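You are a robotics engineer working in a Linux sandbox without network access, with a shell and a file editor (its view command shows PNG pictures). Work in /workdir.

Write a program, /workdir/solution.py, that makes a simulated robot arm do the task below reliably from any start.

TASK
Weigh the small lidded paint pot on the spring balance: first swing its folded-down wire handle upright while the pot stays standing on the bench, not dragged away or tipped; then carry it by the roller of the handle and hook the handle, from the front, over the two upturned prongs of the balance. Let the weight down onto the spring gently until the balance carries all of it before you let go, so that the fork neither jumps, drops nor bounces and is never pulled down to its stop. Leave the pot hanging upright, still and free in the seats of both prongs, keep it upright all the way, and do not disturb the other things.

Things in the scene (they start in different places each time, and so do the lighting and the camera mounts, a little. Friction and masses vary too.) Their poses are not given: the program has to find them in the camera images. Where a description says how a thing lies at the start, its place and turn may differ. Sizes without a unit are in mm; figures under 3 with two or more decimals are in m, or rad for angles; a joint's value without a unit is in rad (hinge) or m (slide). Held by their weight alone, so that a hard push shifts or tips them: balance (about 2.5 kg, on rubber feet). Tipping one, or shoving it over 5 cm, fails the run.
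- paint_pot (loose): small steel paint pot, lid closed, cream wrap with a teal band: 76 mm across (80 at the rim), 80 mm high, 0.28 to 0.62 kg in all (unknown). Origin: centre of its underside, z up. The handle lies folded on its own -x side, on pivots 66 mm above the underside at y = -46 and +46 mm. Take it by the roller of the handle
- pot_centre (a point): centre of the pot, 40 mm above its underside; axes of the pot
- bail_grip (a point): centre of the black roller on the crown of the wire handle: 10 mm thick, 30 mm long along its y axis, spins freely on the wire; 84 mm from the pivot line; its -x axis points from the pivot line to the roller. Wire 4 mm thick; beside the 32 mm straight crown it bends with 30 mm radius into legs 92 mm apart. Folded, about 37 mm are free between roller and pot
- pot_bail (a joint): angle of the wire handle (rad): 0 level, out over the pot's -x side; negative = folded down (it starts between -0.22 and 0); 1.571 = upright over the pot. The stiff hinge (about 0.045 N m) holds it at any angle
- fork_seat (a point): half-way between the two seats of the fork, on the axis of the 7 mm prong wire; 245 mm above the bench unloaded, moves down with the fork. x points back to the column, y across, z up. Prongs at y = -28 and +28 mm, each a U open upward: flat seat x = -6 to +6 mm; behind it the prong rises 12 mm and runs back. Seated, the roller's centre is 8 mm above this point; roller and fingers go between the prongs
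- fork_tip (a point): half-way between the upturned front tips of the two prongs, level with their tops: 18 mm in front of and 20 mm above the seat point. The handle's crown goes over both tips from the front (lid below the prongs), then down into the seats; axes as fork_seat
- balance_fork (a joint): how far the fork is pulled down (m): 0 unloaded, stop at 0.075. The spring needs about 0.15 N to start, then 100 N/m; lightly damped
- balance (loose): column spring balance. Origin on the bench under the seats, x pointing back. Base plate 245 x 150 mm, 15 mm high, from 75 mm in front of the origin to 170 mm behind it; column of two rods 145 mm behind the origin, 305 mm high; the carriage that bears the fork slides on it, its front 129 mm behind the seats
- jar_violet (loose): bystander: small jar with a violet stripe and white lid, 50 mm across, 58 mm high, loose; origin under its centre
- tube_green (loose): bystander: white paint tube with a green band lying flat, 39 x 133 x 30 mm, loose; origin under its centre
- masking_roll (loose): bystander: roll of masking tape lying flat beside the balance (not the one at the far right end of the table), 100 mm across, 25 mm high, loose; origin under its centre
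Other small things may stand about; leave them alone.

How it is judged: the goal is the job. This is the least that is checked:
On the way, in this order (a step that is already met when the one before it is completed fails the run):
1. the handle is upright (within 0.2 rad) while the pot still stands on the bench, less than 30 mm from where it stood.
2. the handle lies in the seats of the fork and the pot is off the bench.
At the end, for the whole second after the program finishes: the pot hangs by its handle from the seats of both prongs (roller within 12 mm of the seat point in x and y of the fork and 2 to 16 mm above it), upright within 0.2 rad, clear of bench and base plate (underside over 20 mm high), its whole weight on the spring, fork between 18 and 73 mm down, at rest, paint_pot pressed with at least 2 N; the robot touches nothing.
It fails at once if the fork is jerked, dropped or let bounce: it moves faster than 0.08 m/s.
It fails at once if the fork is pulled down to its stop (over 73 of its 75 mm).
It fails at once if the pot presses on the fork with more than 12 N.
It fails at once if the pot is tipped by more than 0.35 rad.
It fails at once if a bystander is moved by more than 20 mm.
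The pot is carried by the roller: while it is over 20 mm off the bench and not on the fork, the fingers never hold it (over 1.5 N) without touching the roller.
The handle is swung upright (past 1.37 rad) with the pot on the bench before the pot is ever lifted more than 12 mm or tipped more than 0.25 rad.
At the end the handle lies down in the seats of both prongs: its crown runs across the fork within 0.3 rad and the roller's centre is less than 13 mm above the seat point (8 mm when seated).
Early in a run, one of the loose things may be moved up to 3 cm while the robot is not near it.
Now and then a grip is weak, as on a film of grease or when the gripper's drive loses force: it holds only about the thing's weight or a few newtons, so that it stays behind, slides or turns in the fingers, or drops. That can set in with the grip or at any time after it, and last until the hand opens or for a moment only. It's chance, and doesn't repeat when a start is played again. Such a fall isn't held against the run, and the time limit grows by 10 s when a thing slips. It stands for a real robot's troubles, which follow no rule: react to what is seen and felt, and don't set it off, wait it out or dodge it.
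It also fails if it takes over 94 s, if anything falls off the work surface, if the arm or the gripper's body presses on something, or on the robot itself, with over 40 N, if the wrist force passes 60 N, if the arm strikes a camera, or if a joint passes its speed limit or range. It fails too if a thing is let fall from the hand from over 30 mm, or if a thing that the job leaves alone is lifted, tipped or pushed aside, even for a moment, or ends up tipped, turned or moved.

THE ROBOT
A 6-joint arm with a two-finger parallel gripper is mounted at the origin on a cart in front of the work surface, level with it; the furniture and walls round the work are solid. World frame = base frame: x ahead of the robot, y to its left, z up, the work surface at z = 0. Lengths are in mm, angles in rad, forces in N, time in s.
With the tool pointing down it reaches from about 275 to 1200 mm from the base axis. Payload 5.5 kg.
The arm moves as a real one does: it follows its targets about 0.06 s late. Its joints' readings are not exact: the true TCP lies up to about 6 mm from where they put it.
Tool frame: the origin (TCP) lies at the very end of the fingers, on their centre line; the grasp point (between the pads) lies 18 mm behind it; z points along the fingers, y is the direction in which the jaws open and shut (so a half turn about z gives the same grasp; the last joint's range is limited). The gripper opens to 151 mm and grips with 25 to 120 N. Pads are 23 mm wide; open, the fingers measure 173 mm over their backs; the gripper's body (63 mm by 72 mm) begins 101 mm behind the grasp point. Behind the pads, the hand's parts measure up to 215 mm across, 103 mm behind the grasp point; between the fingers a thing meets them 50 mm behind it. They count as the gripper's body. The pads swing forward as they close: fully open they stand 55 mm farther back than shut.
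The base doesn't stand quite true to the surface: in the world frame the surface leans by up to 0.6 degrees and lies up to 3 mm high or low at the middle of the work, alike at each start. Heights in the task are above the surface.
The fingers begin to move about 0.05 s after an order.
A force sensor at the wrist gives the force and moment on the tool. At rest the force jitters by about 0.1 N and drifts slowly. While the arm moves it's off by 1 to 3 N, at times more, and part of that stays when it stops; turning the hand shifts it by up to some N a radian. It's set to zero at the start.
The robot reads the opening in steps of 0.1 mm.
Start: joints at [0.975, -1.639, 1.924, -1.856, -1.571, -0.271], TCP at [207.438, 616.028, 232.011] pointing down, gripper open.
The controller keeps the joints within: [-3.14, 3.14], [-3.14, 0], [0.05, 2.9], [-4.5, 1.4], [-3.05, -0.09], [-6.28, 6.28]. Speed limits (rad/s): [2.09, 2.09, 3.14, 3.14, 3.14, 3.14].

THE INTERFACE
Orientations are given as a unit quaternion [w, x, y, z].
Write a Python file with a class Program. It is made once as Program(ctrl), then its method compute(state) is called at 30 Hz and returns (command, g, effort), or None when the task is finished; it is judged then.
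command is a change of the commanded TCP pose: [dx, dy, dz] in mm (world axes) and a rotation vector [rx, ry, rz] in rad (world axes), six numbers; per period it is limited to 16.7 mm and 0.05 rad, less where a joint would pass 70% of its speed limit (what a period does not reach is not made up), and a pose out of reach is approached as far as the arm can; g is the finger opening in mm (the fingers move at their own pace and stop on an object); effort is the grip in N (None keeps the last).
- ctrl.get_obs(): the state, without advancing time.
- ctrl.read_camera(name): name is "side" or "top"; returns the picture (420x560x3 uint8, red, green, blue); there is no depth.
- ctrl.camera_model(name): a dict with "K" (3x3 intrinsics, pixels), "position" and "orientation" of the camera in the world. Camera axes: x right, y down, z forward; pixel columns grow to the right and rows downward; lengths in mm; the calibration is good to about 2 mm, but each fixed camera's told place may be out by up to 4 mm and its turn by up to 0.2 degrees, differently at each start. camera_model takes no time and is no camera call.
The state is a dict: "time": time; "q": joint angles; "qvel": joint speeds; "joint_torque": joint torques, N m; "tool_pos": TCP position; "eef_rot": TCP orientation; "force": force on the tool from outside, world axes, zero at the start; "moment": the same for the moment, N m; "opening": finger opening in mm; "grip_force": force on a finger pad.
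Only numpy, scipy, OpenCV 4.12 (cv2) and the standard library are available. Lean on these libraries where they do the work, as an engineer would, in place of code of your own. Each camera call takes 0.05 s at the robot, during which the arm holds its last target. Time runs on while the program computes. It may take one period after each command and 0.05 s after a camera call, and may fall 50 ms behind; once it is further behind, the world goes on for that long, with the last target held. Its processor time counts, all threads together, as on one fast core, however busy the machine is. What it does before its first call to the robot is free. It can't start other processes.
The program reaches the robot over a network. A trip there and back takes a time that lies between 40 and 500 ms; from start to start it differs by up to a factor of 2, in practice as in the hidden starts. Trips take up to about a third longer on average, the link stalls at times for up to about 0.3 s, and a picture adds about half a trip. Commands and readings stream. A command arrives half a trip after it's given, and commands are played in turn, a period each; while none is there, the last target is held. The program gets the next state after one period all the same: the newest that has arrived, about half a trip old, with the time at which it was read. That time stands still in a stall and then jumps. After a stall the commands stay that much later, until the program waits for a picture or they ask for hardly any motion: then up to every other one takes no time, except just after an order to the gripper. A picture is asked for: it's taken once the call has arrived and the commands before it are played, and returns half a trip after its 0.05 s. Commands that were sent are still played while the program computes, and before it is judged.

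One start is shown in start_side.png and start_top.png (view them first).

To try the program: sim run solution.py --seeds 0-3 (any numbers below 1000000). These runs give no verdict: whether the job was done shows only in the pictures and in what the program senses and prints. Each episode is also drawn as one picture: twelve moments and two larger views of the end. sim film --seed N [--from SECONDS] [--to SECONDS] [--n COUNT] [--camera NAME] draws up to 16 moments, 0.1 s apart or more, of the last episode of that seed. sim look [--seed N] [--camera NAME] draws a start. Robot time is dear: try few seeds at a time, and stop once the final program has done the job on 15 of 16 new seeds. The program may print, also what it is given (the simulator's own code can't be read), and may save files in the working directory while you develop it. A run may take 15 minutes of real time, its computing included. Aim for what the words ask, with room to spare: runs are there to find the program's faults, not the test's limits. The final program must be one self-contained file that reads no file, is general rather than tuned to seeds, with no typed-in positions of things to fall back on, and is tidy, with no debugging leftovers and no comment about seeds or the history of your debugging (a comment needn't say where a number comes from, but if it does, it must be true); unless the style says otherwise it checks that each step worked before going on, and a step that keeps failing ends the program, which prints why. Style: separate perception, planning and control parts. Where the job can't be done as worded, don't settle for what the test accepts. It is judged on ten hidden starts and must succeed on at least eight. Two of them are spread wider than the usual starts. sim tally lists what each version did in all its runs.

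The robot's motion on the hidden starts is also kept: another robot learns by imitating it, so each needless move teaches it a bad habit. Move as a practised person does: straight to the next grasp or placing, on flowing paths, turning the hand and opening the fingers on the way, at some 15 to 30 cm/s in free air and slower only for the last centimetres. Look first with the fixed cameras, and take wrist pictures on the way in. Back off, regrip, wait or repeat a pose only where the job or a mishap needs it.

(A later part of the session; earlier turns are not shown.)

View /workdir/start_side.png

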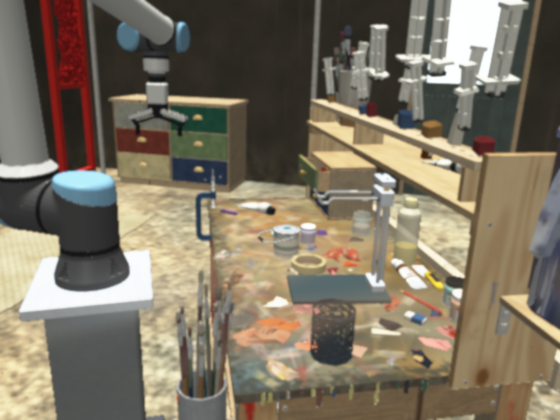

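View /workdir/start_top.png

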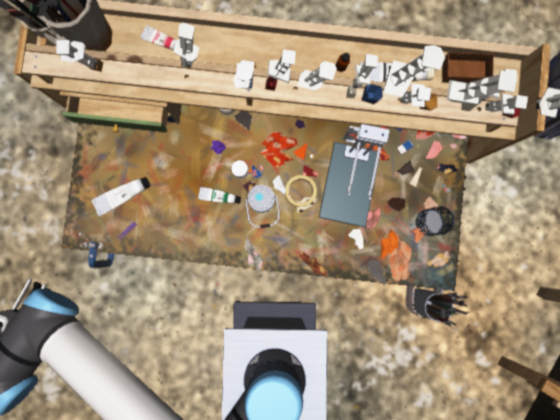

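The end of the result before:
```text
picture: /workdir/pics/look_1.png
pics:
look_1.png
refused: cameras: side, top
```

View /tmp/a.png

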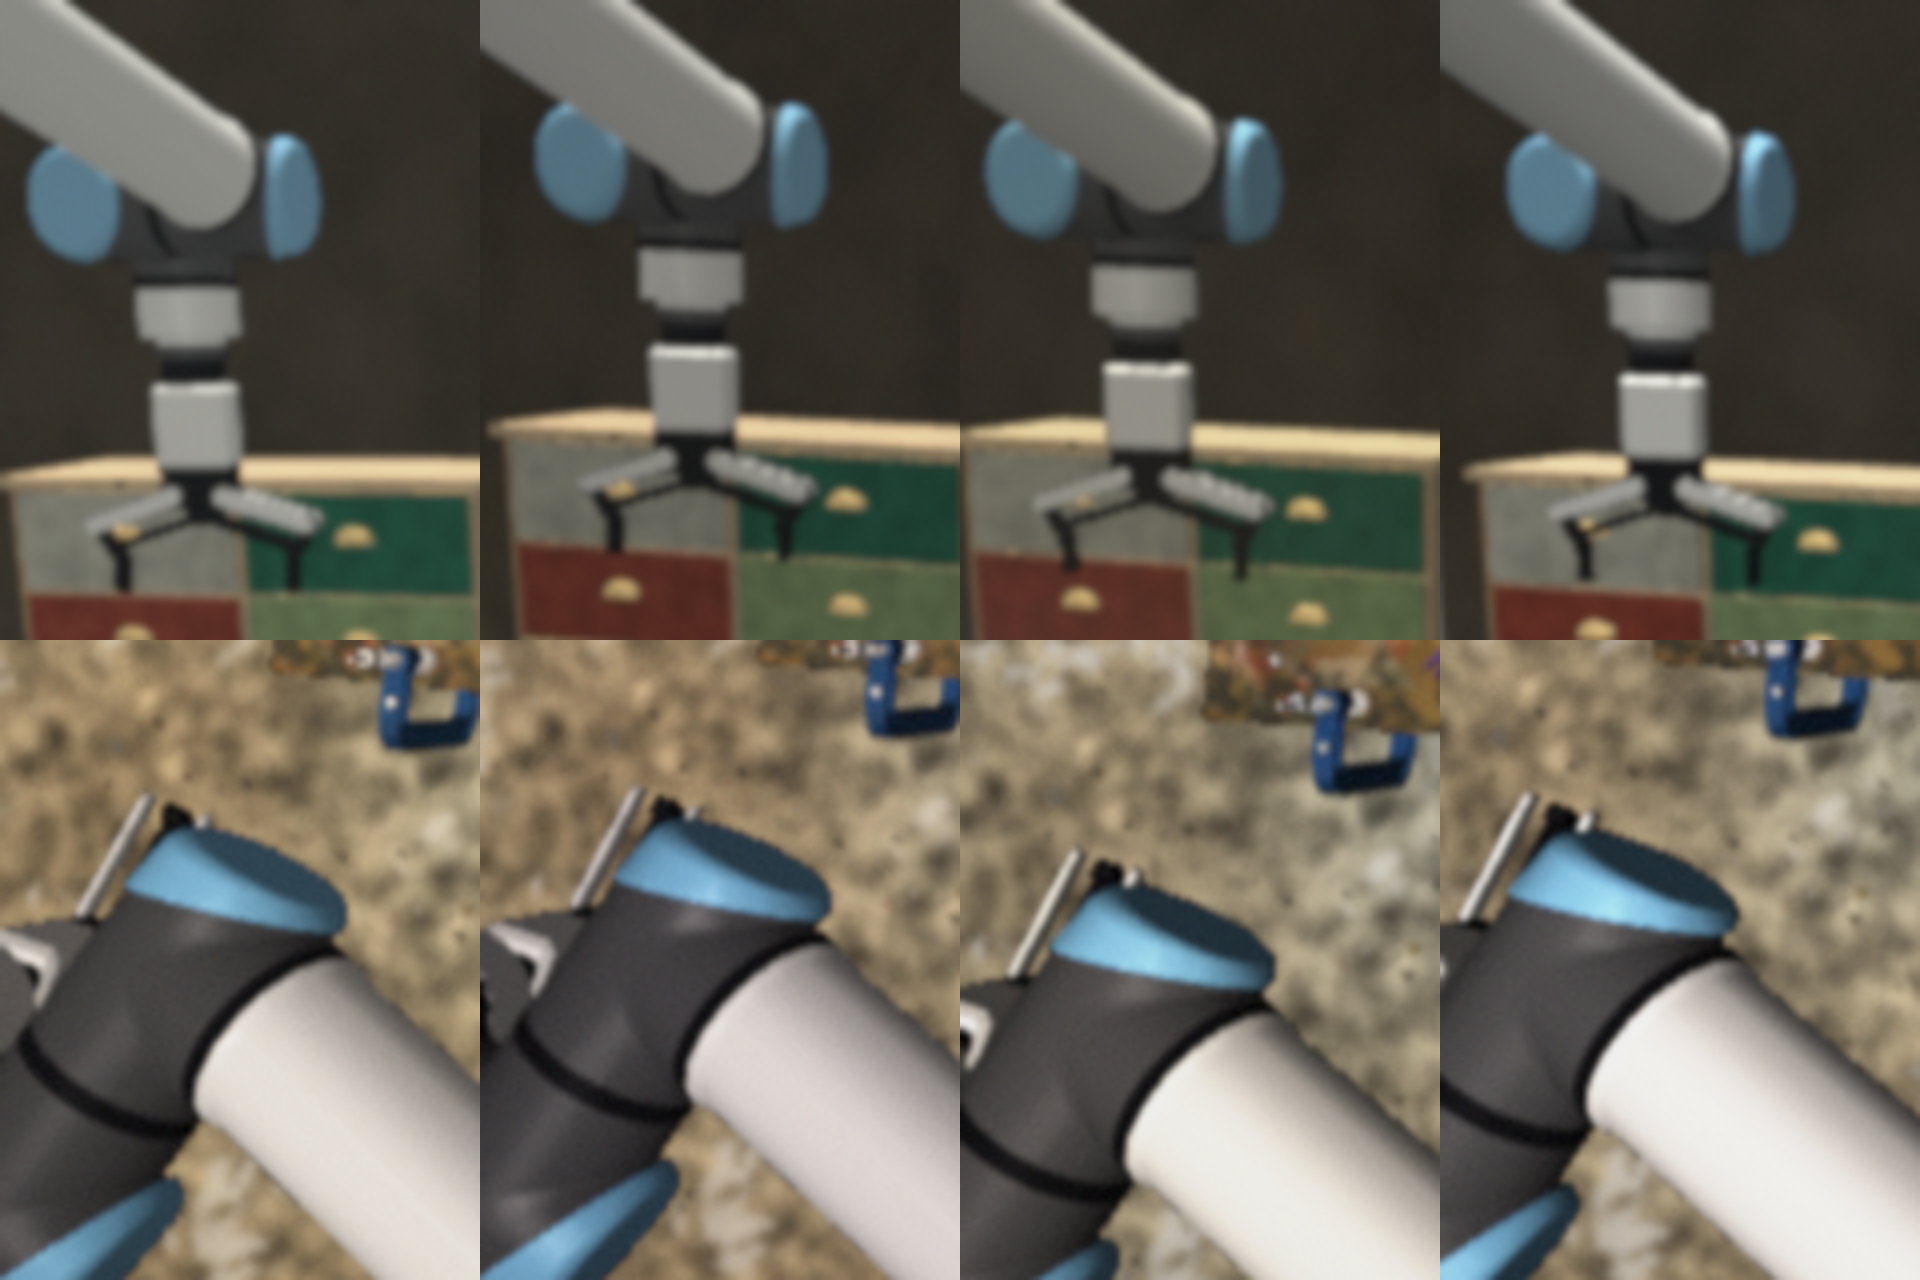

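```bash
cd /workdir; cat > v0.py <<'E'
import pickle,cv2,numpy as np,time
from scipy.spatial.transform import Rotation as Rot
class Cam:
    def __init__(s,m):
        s.K=np.array(m['K']);s.p=np.array(m['position']);s.R=Rot.from_quat(m['orientation'],scalar_first=True).as_matrix()
    def proj(s,P):
        c=(P-s.p)@s.R@s.K.T
        return c[...,:2]/c[...,2:]
def rect(img,cam,o,a,b,na,nb):
    A,B=np.meshgrid(na,nb,indexing='ij')
    uv=cam.proj(np.array(o)+A[...,None]*np.array(a)+B[...,None]*np.array(b)).astype(np.float32)
    return cv2.remap(img,uv[...,0],uv[...,1],cv2.INTER_CUBIC)
def load(i):
    d=pickle.load(open(f'data/s{i}.pkl','rb'));return d,Cam(d['top_m']),Cam(d['side_m'])
if __name__=='__main__':
  L=[];M=[]
  for i in range(0,24,2):
    d,t,s=load(i)
    r=rect(d['top'],t,[0,0,15],[1,0,0],[0,1,0],np.arange(850,250,-3.),np.arange(650,-650,-3.))
    f=np.log(r.astype(np.float32)+8)
    cool=f[...,2]-f[...,0]
    teal=np.minimum(f[...,1],f[...,2])-f[...,0]
    L.append(np.hstack([r[...,::-1],cv2.cvtColor(np.clip(cool*200+160,0,255).astype(np.uint8),cv2.COLOR_GRAY2BGR)]))
  cv2.imwrite('/tmp/a.png',np.vstack([np.hstack(L[i*2:i*2+2]) for i in range(6)]))
E
python3 v0.py
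```

View /tmp/a.png

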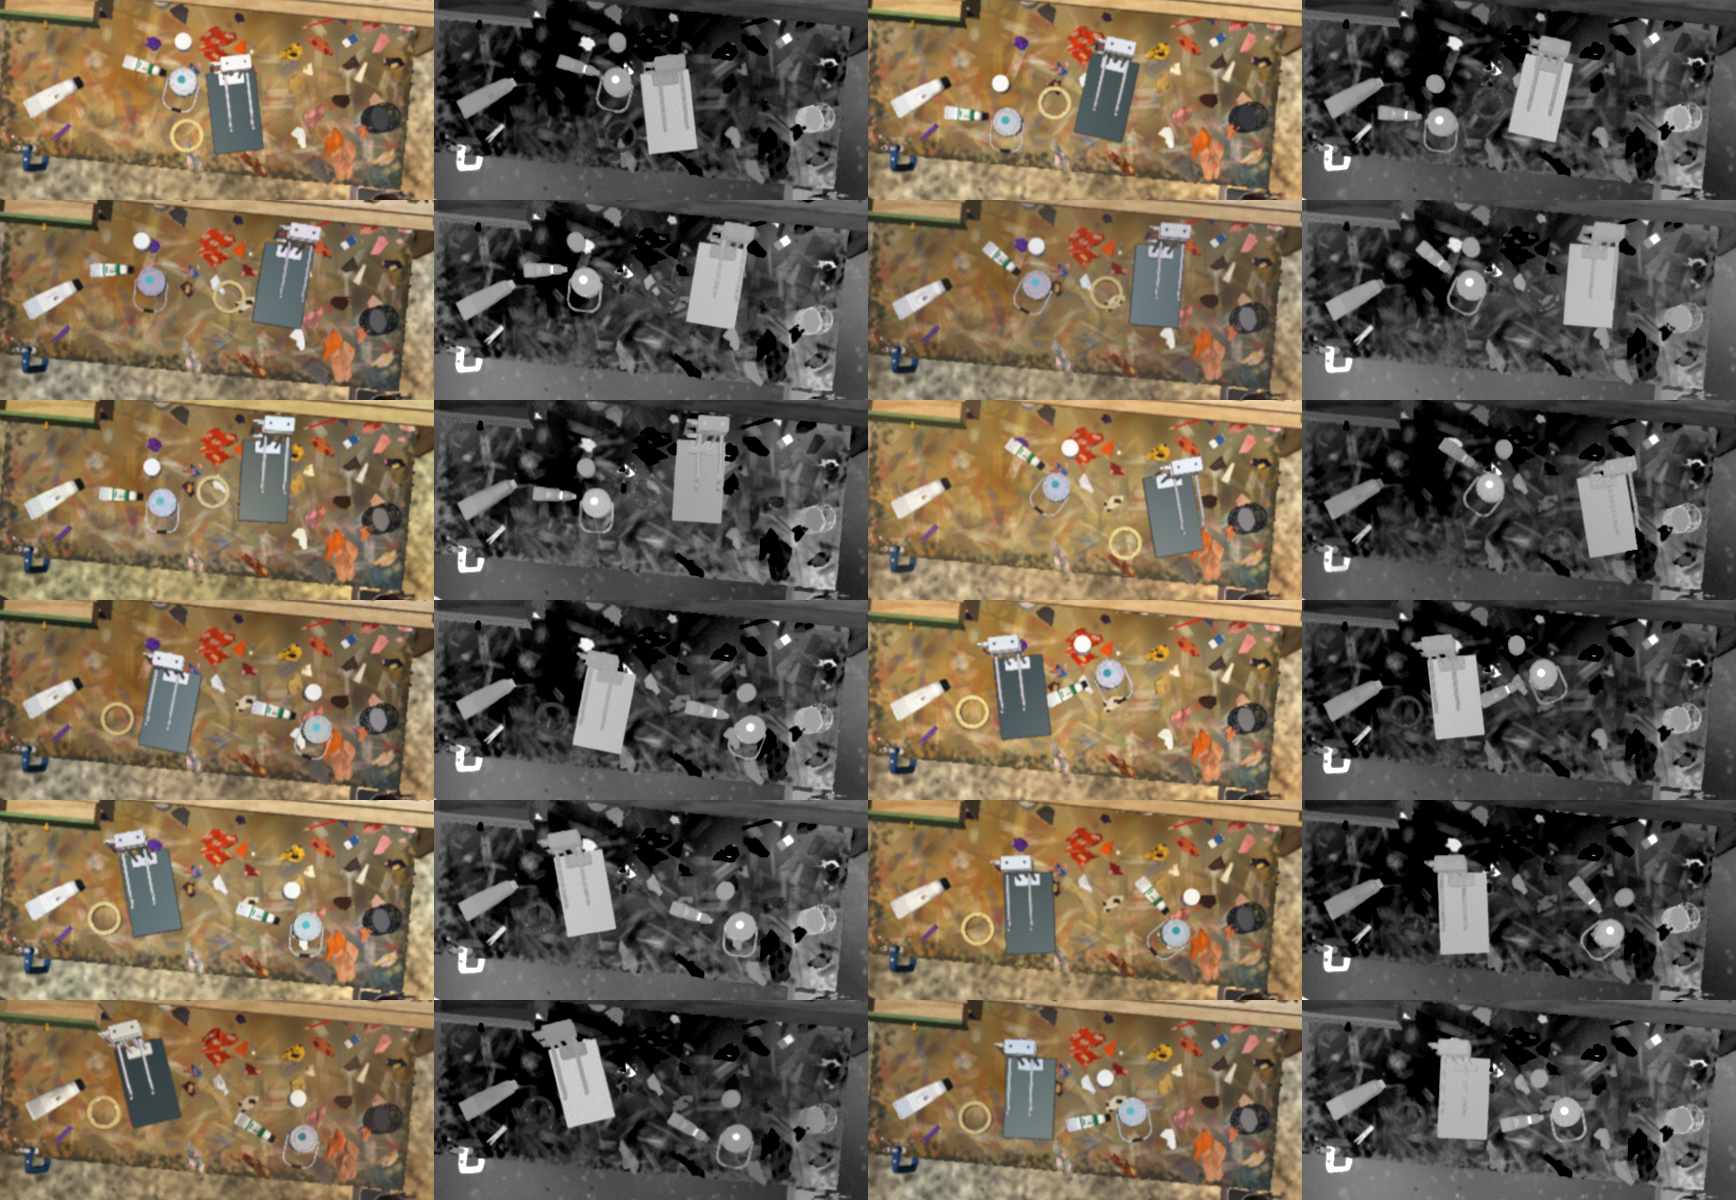

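```bash
cd /workdir; cat > v1.py <<'E'
from v0 import *
from scipy.optimize import minimize
def rz(a):
    c,s=np.cos(a),np.sin(a);return np.array([[c,-s,0],[s,c,0],[0,0,1.]])
def samp(f,uv):
    uv=uv.astype(np.float32)
    from scipy.ndimage import map_coordinates
    return map_coordinates(f,[uv[...,1],uv[...,0]],order=3,prefilter=False,mode='nearest')
def poly(pts,step=4):
    pts=np.array(pts,float);s=np.r_[0,np.cumsum(np.linalg.norm(np.diff(pts,axis=0),axis=1))]
    t=np.linspace(0,s[-1],max(2,int(s[-1]/step)+1));P=np.stack([np.interp(t,s,pts[:,k]) for k in range(3)],1)
    return P,np.gradient(P,axis=0)
def resp(f,cam,P,T,kind,w=2.):
    uv=cam.proj(P);d=cam.proj(P+T*.1)-uv;n=np.stack([-d[:,1],d[:,0]],1);n/=np.linalg.norm(n,axis=1,keepdims=True)
    if kind=='edge': return samp(f,uv-n)-samp(f,uv+n)
    return samp(f,uv)-.5*(samp(f,uv+w*n)+samp(f,uv-w*n))
def nm(fn,x0,st):
    x0=np.array(x0,float);st=np.array(st,float)
    r=minimize(lambda u:-fn(x0+u*st),np.zeros(len(x0)),method='Nelder-Mead',options=dict(initial_simplex=np.vstack([np.zeros(len(x0)),np.eye(len(x0))]),xatol=.02,fatol=1e9))
    return x0+r.x*st,-r.fun
a=np.linspace(0,np.pi/2,8)
half=np.vstack([np.c_[-54-30*np.cos(a),16+30*np.sin(a),0*a],[[0,46,0]]])
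def bail(th,P):
    c,s=np.cos(th),np.sin(th);return P@np.array([[c,0,-s],[0,1,0],[s,0,c]])
def coarse(d,t):
    X=np.arange(250,850,4.);Y=np.arange(-600,600,4.)
    out=[]
    f=np.log(rect(d['top'],t,[0,0,80],[1,0,0],[0,1,0],X,Y).astype(np.float32)+8);cool=f[...,2]-f[...,0]
    g=np.arange(-14,15)*4.;r=np.hypot(*np.meshgrid(g,g))
    tp=((r<40)*1.+(r<16)*.5).astype(np.float32)
    sc=cv2.matchTemplate(cool,tp,cv2.TM_CCOEFF_NORMED)+cv2.matchTemplate(f[...,2],(r<40).astype(np.float32),cv2.TM_CCOEFF_NORMED)
    i,j=np.unravel_index(sc.argmax(),sc.shape);pot=(X[i+14],Y[j+14],sc.max())
    f=np.log(rect(d['top'],t,[0,0,15],[1,0,0],[0,1,0],X,Y).astype(np.float32)+8);cool=f[...,2]-f[...,0]
    g=np.arange(-32,33)*4.;A,B=np.meshgrid(g,g,indexing='ij');best=(-1,)
    for ps in np.arange(-.8,.81,.05):
        u=A*np.cos(ps)+B*np.sin(ps);v=-A*np.sin(ps)+B*np.cos(ps)
        tp=((u>-75)&(abs(v)<75)).astype(np.float32)
        sc=cv2.matchTemplate(cool,tp,cv2.TM_CCOEFF_NORMED);i,j=np.unravel_index(sc.argmax(),sc.shape)
        best=max(best,(sc.max(),X[i+32],Y[j+32],ps))
    return pot,best
if __name__=='__main__':
  R=[];accP=[];accB=[];accS=[];accPS=[]
  for i in range(24):
    d,t,s=load(i);pot,b=coarse(d,t)
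    im=d['top'].astype(float);B=im[...,2];C=im[...,2]-im[...,0]
    aa=np.linspace(0,2*np.pi,60);ring=poly(np.c_[40*np.cos(aa),40*np.sin(aa),80+0*aa])
    p,sc=nm(lambda x:resp(B,t,ring[0]+[*x,0],ring[1],'edge').mean(),pot[:2],[2,2])
    W=[poly(half),poly(half*[1,-1,1])];WP=np.vstack([w[0] for w in W]);WT=np.vstack([w[1] for w in W]);RP,RT=poly([[-84,-13,0],[-84,13,0]],2)
    def hs(x):
        f=lambda P:(bail(x[1],P)+[0,0,66])@rz(x[0]).T+[*p,0];g=lambda T:bail(x[1],T)@rz(x[0]).T
        return np.tanh(resp(B,t,f(WP),g(WT),'r')/30).mean()-.4*np.tanh(resp(im[...,0],t,f(RP),g(RT),'r',3)/40).mean()
    ps=max(np.arange(-1.5,1.5,.03),key=lambda a:hs([a,-.1]));(ps,_),h=nm(lambda x:hs([x[0],-.1])-x[1]**2,[ps,0],[.02,.02])
    E=poly([[100,75,15],[-75,75,15],[-75,-75,15],[100,-75,15]]);PR=[poly([[20,y,257],[120,y,257]]) for y in (28,-28)]
    def bs(x):
        Rm=rz(x[2]);o=[x[0],x[1],0]
        return np.tanh(resp(C,t,E[0]@Rm.T+o,E[1]@Rm.T,'edge')/60).mean()+sum(np.tanh(resp(B,t,P@Rm.T+o,T@Rm.T,'r')/60).mean() for P,T in PR)
    bb,sb=nm(bs,b[1:],[2,2,.02])
    print(i,np.round([*p,ps,pot[2],sc,h],2),np.round([*bb,b[0],sb],2))
    R.append((p,ps,bb))
    g=np.arange(-100,100,.5);Rm=rz(ps)
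    accP.append(rect(d['top'],t,[*p,80],-Rm[:,0],-Rm[:,1],g,g))
    v=np.r_[p,0]-s.p;v[2]=0;v/=np.linalg.norm(v)
    accPS.append(rect(d['side'],s,[*p,50],[0,0,-1],[v[1],-v[0],0],g,g))
    Rm=rz(bb[2])
    accB.append(rect(d['top'],t,np.r_[bb[:2],250]+70*Rm[:,0],-Rm[:,0],-Rm[:,1],g*1.25,g*1.25))
    accS.append(rect(d['side'],s,np.r_[bb[:2],245]+70*Rm[:,0]-28*Rm[:,1],[0,0,-1],Rm[:,0],g*1.25,g*1.25))
  pickle.dump(R,open('R.pkl','wb'))
  cv2.imwrite('/tmp/a.png',cv2.resize(np.vstack([np.hstack([np.mean(a,0) for a in (accP,accPS)]),np.hstack([np.mean(a,0) for a in (accB,accS)])])[...,::-1].astype(np.uint8),None,fx=2,fy=2))
  cv2.imwrite('/tmp/b.png',np.vstack([np.hstack([cv2.resize(a,(300,300)) for a in accPS[k*6:k*6+6]]) for k in range(4)])[...,::-1])
  cv2.imwrite('/tmp/c.png',np.vstack([np.hstack([cv2.resize(a,(300,300)) for a in accS[k*6:k*6+6]]) for k in range(4)])[...,::-1])
E
python3 v1.py
```

View /tmp/a.png

View /tmp/b.png

View /tmp/c.png

```text
0 [ 5.9788e+02  9.8680e+01 -2.6000e-01  1.5500e+00  7.4040e+01  1.2900e+00] [ 4.6953e+02 -5.8990e+01  1.0000e-01  9.2000e-01  2.1300e+00]
1 [ 5.2814e+02 -2.7298e+02  3.6000e-01  1.7400e+00  6.3920e+01  1.0400e+00] [ 4.9025e+02  1.3635e+02 -5.0000e-02  8.9000e-01  2.0400e+00]
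2 [ 4.8147e+02  2.2433e+02 -1.1000e-01  1.6600e+00  7.2540e+01  1.1600e+00] [ 5.1239e+02 -5.5000e+01 -2.2000e-01  9.1000e-01  2.1100e+00]
3 [ 5.7921e+02 -3.0265e+02  4.0000e-02  1.6100e+00  7.0930e+01  1.1600e+00] [ 4.8534e+02  2.6050e+01 -1.8000e-01  9.2000e-01  1.6500e+00]
4 [ 5.9771e+02  1.8972e+02 -1.2000e-01  1.5600e+00  6.6140e+01  1.2700e+00] [ 5.4799e+02 -1.9086e+02 -1.7000e-01  9.2000e-01  1.7900e+00]
5 [ 5.5059e+02 -3.0415e+02 -3.6000e-01  1.6700e+00  7.4120e+01  1.1400e+00] [ 5.6696e+02  1.9633e+02 -2.3000e-01  8.9000e-01  1.7800e+00]
6 [ 5.8810e+02  1.3869e+02 -4.8000e-01  1.6400e+00  6.4760e+01  1.2100e+00] [ 5.4685e+02 -2.1310e+02 -9.0000e-02  9.1000e-01  1.7400e+00]
7 [ 504.21 -187.41   -0.67    1.56   55.2     1.19] [5.2195e+02 8.7420e+01 1.5000e-01 9.0000e-01 1.3900e+00]
8 [ 5.3615e+02  1.5812e+02 -6.0000e-02  1.6500e+00  8.5780e+01  1.2500e+00] [ 5.5994e+02 -1.4178e+02 -7.0000e-02  8.0000e-01  2.0200e+00]
9 [ 5.7044e+02  2.2673e+02 -5.1000e-01  1.6100e+00  7.0630e+01  1.2600e+00] [ 5.4301e+02 -1.9136e+02  1.4000e-01  9.2000e-01  1.8000e+00]
10 [581.46  82.83  -0.69   1.66  62.15   1.22] [ 4.6311e+02 -2.7406e+02  1.5000e-01  8.4000e-01  1.8800e+00]
11 [576.6  252.02  -0.63   1.65  91.9    1.29] [ 4.7981e+02 -1.1646e+02 -1.9000e-01  9.1000e-01  2.2100e+00]
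12 [5.2363e+02 5.1195e+02 1.4300e+00 1.3000e+00 3.7110e+01 9.0000e-02] [ 4.7595e+02  1.4895e+02 -2.0000e-01  8.9000e-01  1.7900e+00]
13 [ 5.1886e+02 -1.1305e+02 -4.9000e-01  1.7000e+00  6.0430e+01  1.2400e+00] [ 5.7807e+02  2.0401e+02 -2.5000e-01  9.1000e-01  1.9000e+00]
14 [ 6.1973e+02 -7.0720e+01  4.5000e-01  1.5800e+00  7.1370e+01  1.2100e+00] [5.1324e+02 1.8444e+02 1.1000e-01 8.6000e-01 2.1600e+00]
15 [485.24 174.02  -0.69   1.68  64.32   1.22] [ 4.9302e+02 -1.7304e+02 -9.0000e-02  9.3000e-01  1.4900e+00]
16 [ 4.6818e+02 -2.6103e+02 -7.0000e-02  1.5900e+00  6.8710e+01  1.2500e+00] [5.2549e+02 1.9045e+02 1.8000e-01 9.0000e-01 2.1200e+00]
17 [5.0864e+02 8.2480e+01 7.0000e-02 1.7400e+00 5.5870e+01 1.0800e+00] [ 5.2514e+02 -2.4304e+02  4.0000e-02  7.4000e-01  1.5500e+00]
18 [ 448.52 -262.65   -0.88    1.53   61.73    1.24] [4.6515e+02 1.6439e+02 4.0000e-02 9.1000e-01 1.9600e+00]
19 [ 524.54 -230.68   -0.79    1.65   61.11    1.13] [5.4104e+02 2.1547e+02 2.0000e-02 9.1000e-01 1.9000e+00]
20 [ 4.3360e+02 -2.4986e+02 -2.2000e-01  1.6700e+00  5.7750e+01  1.1800e+00] [5.5516e+02 1.9636e+02 2.4000e-01 9.3000e-01 2.2300e+00]
21 [ 5.2274e+02  1.6613e+02 -2.4000e-01  1.6500e+00  5.1320e+01  1.1200e+00] [ 5.5739e+02 -1.1623e+02 -2.1000e-01  8.9000e-01  1.5600e+00]
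22 [ 5.1071e+02 -1.3669e+02  1.9000e-01  1.6300e+00  7.1030e+01  1.2200e+00] [ 5.0985e+02  1.6768e+02 -5.0000e-02  8.5000e-01  1.9300e+00]
23 [ 4.9121e+02  1.6931e+02 -1.9000e-01  1.6200e+00  7.3200e+01  1.2500e+00] [ 4.9618e+02 -1.1766e+02 -1.5000e-01  9.2000e-01  2.3100e+00]
```

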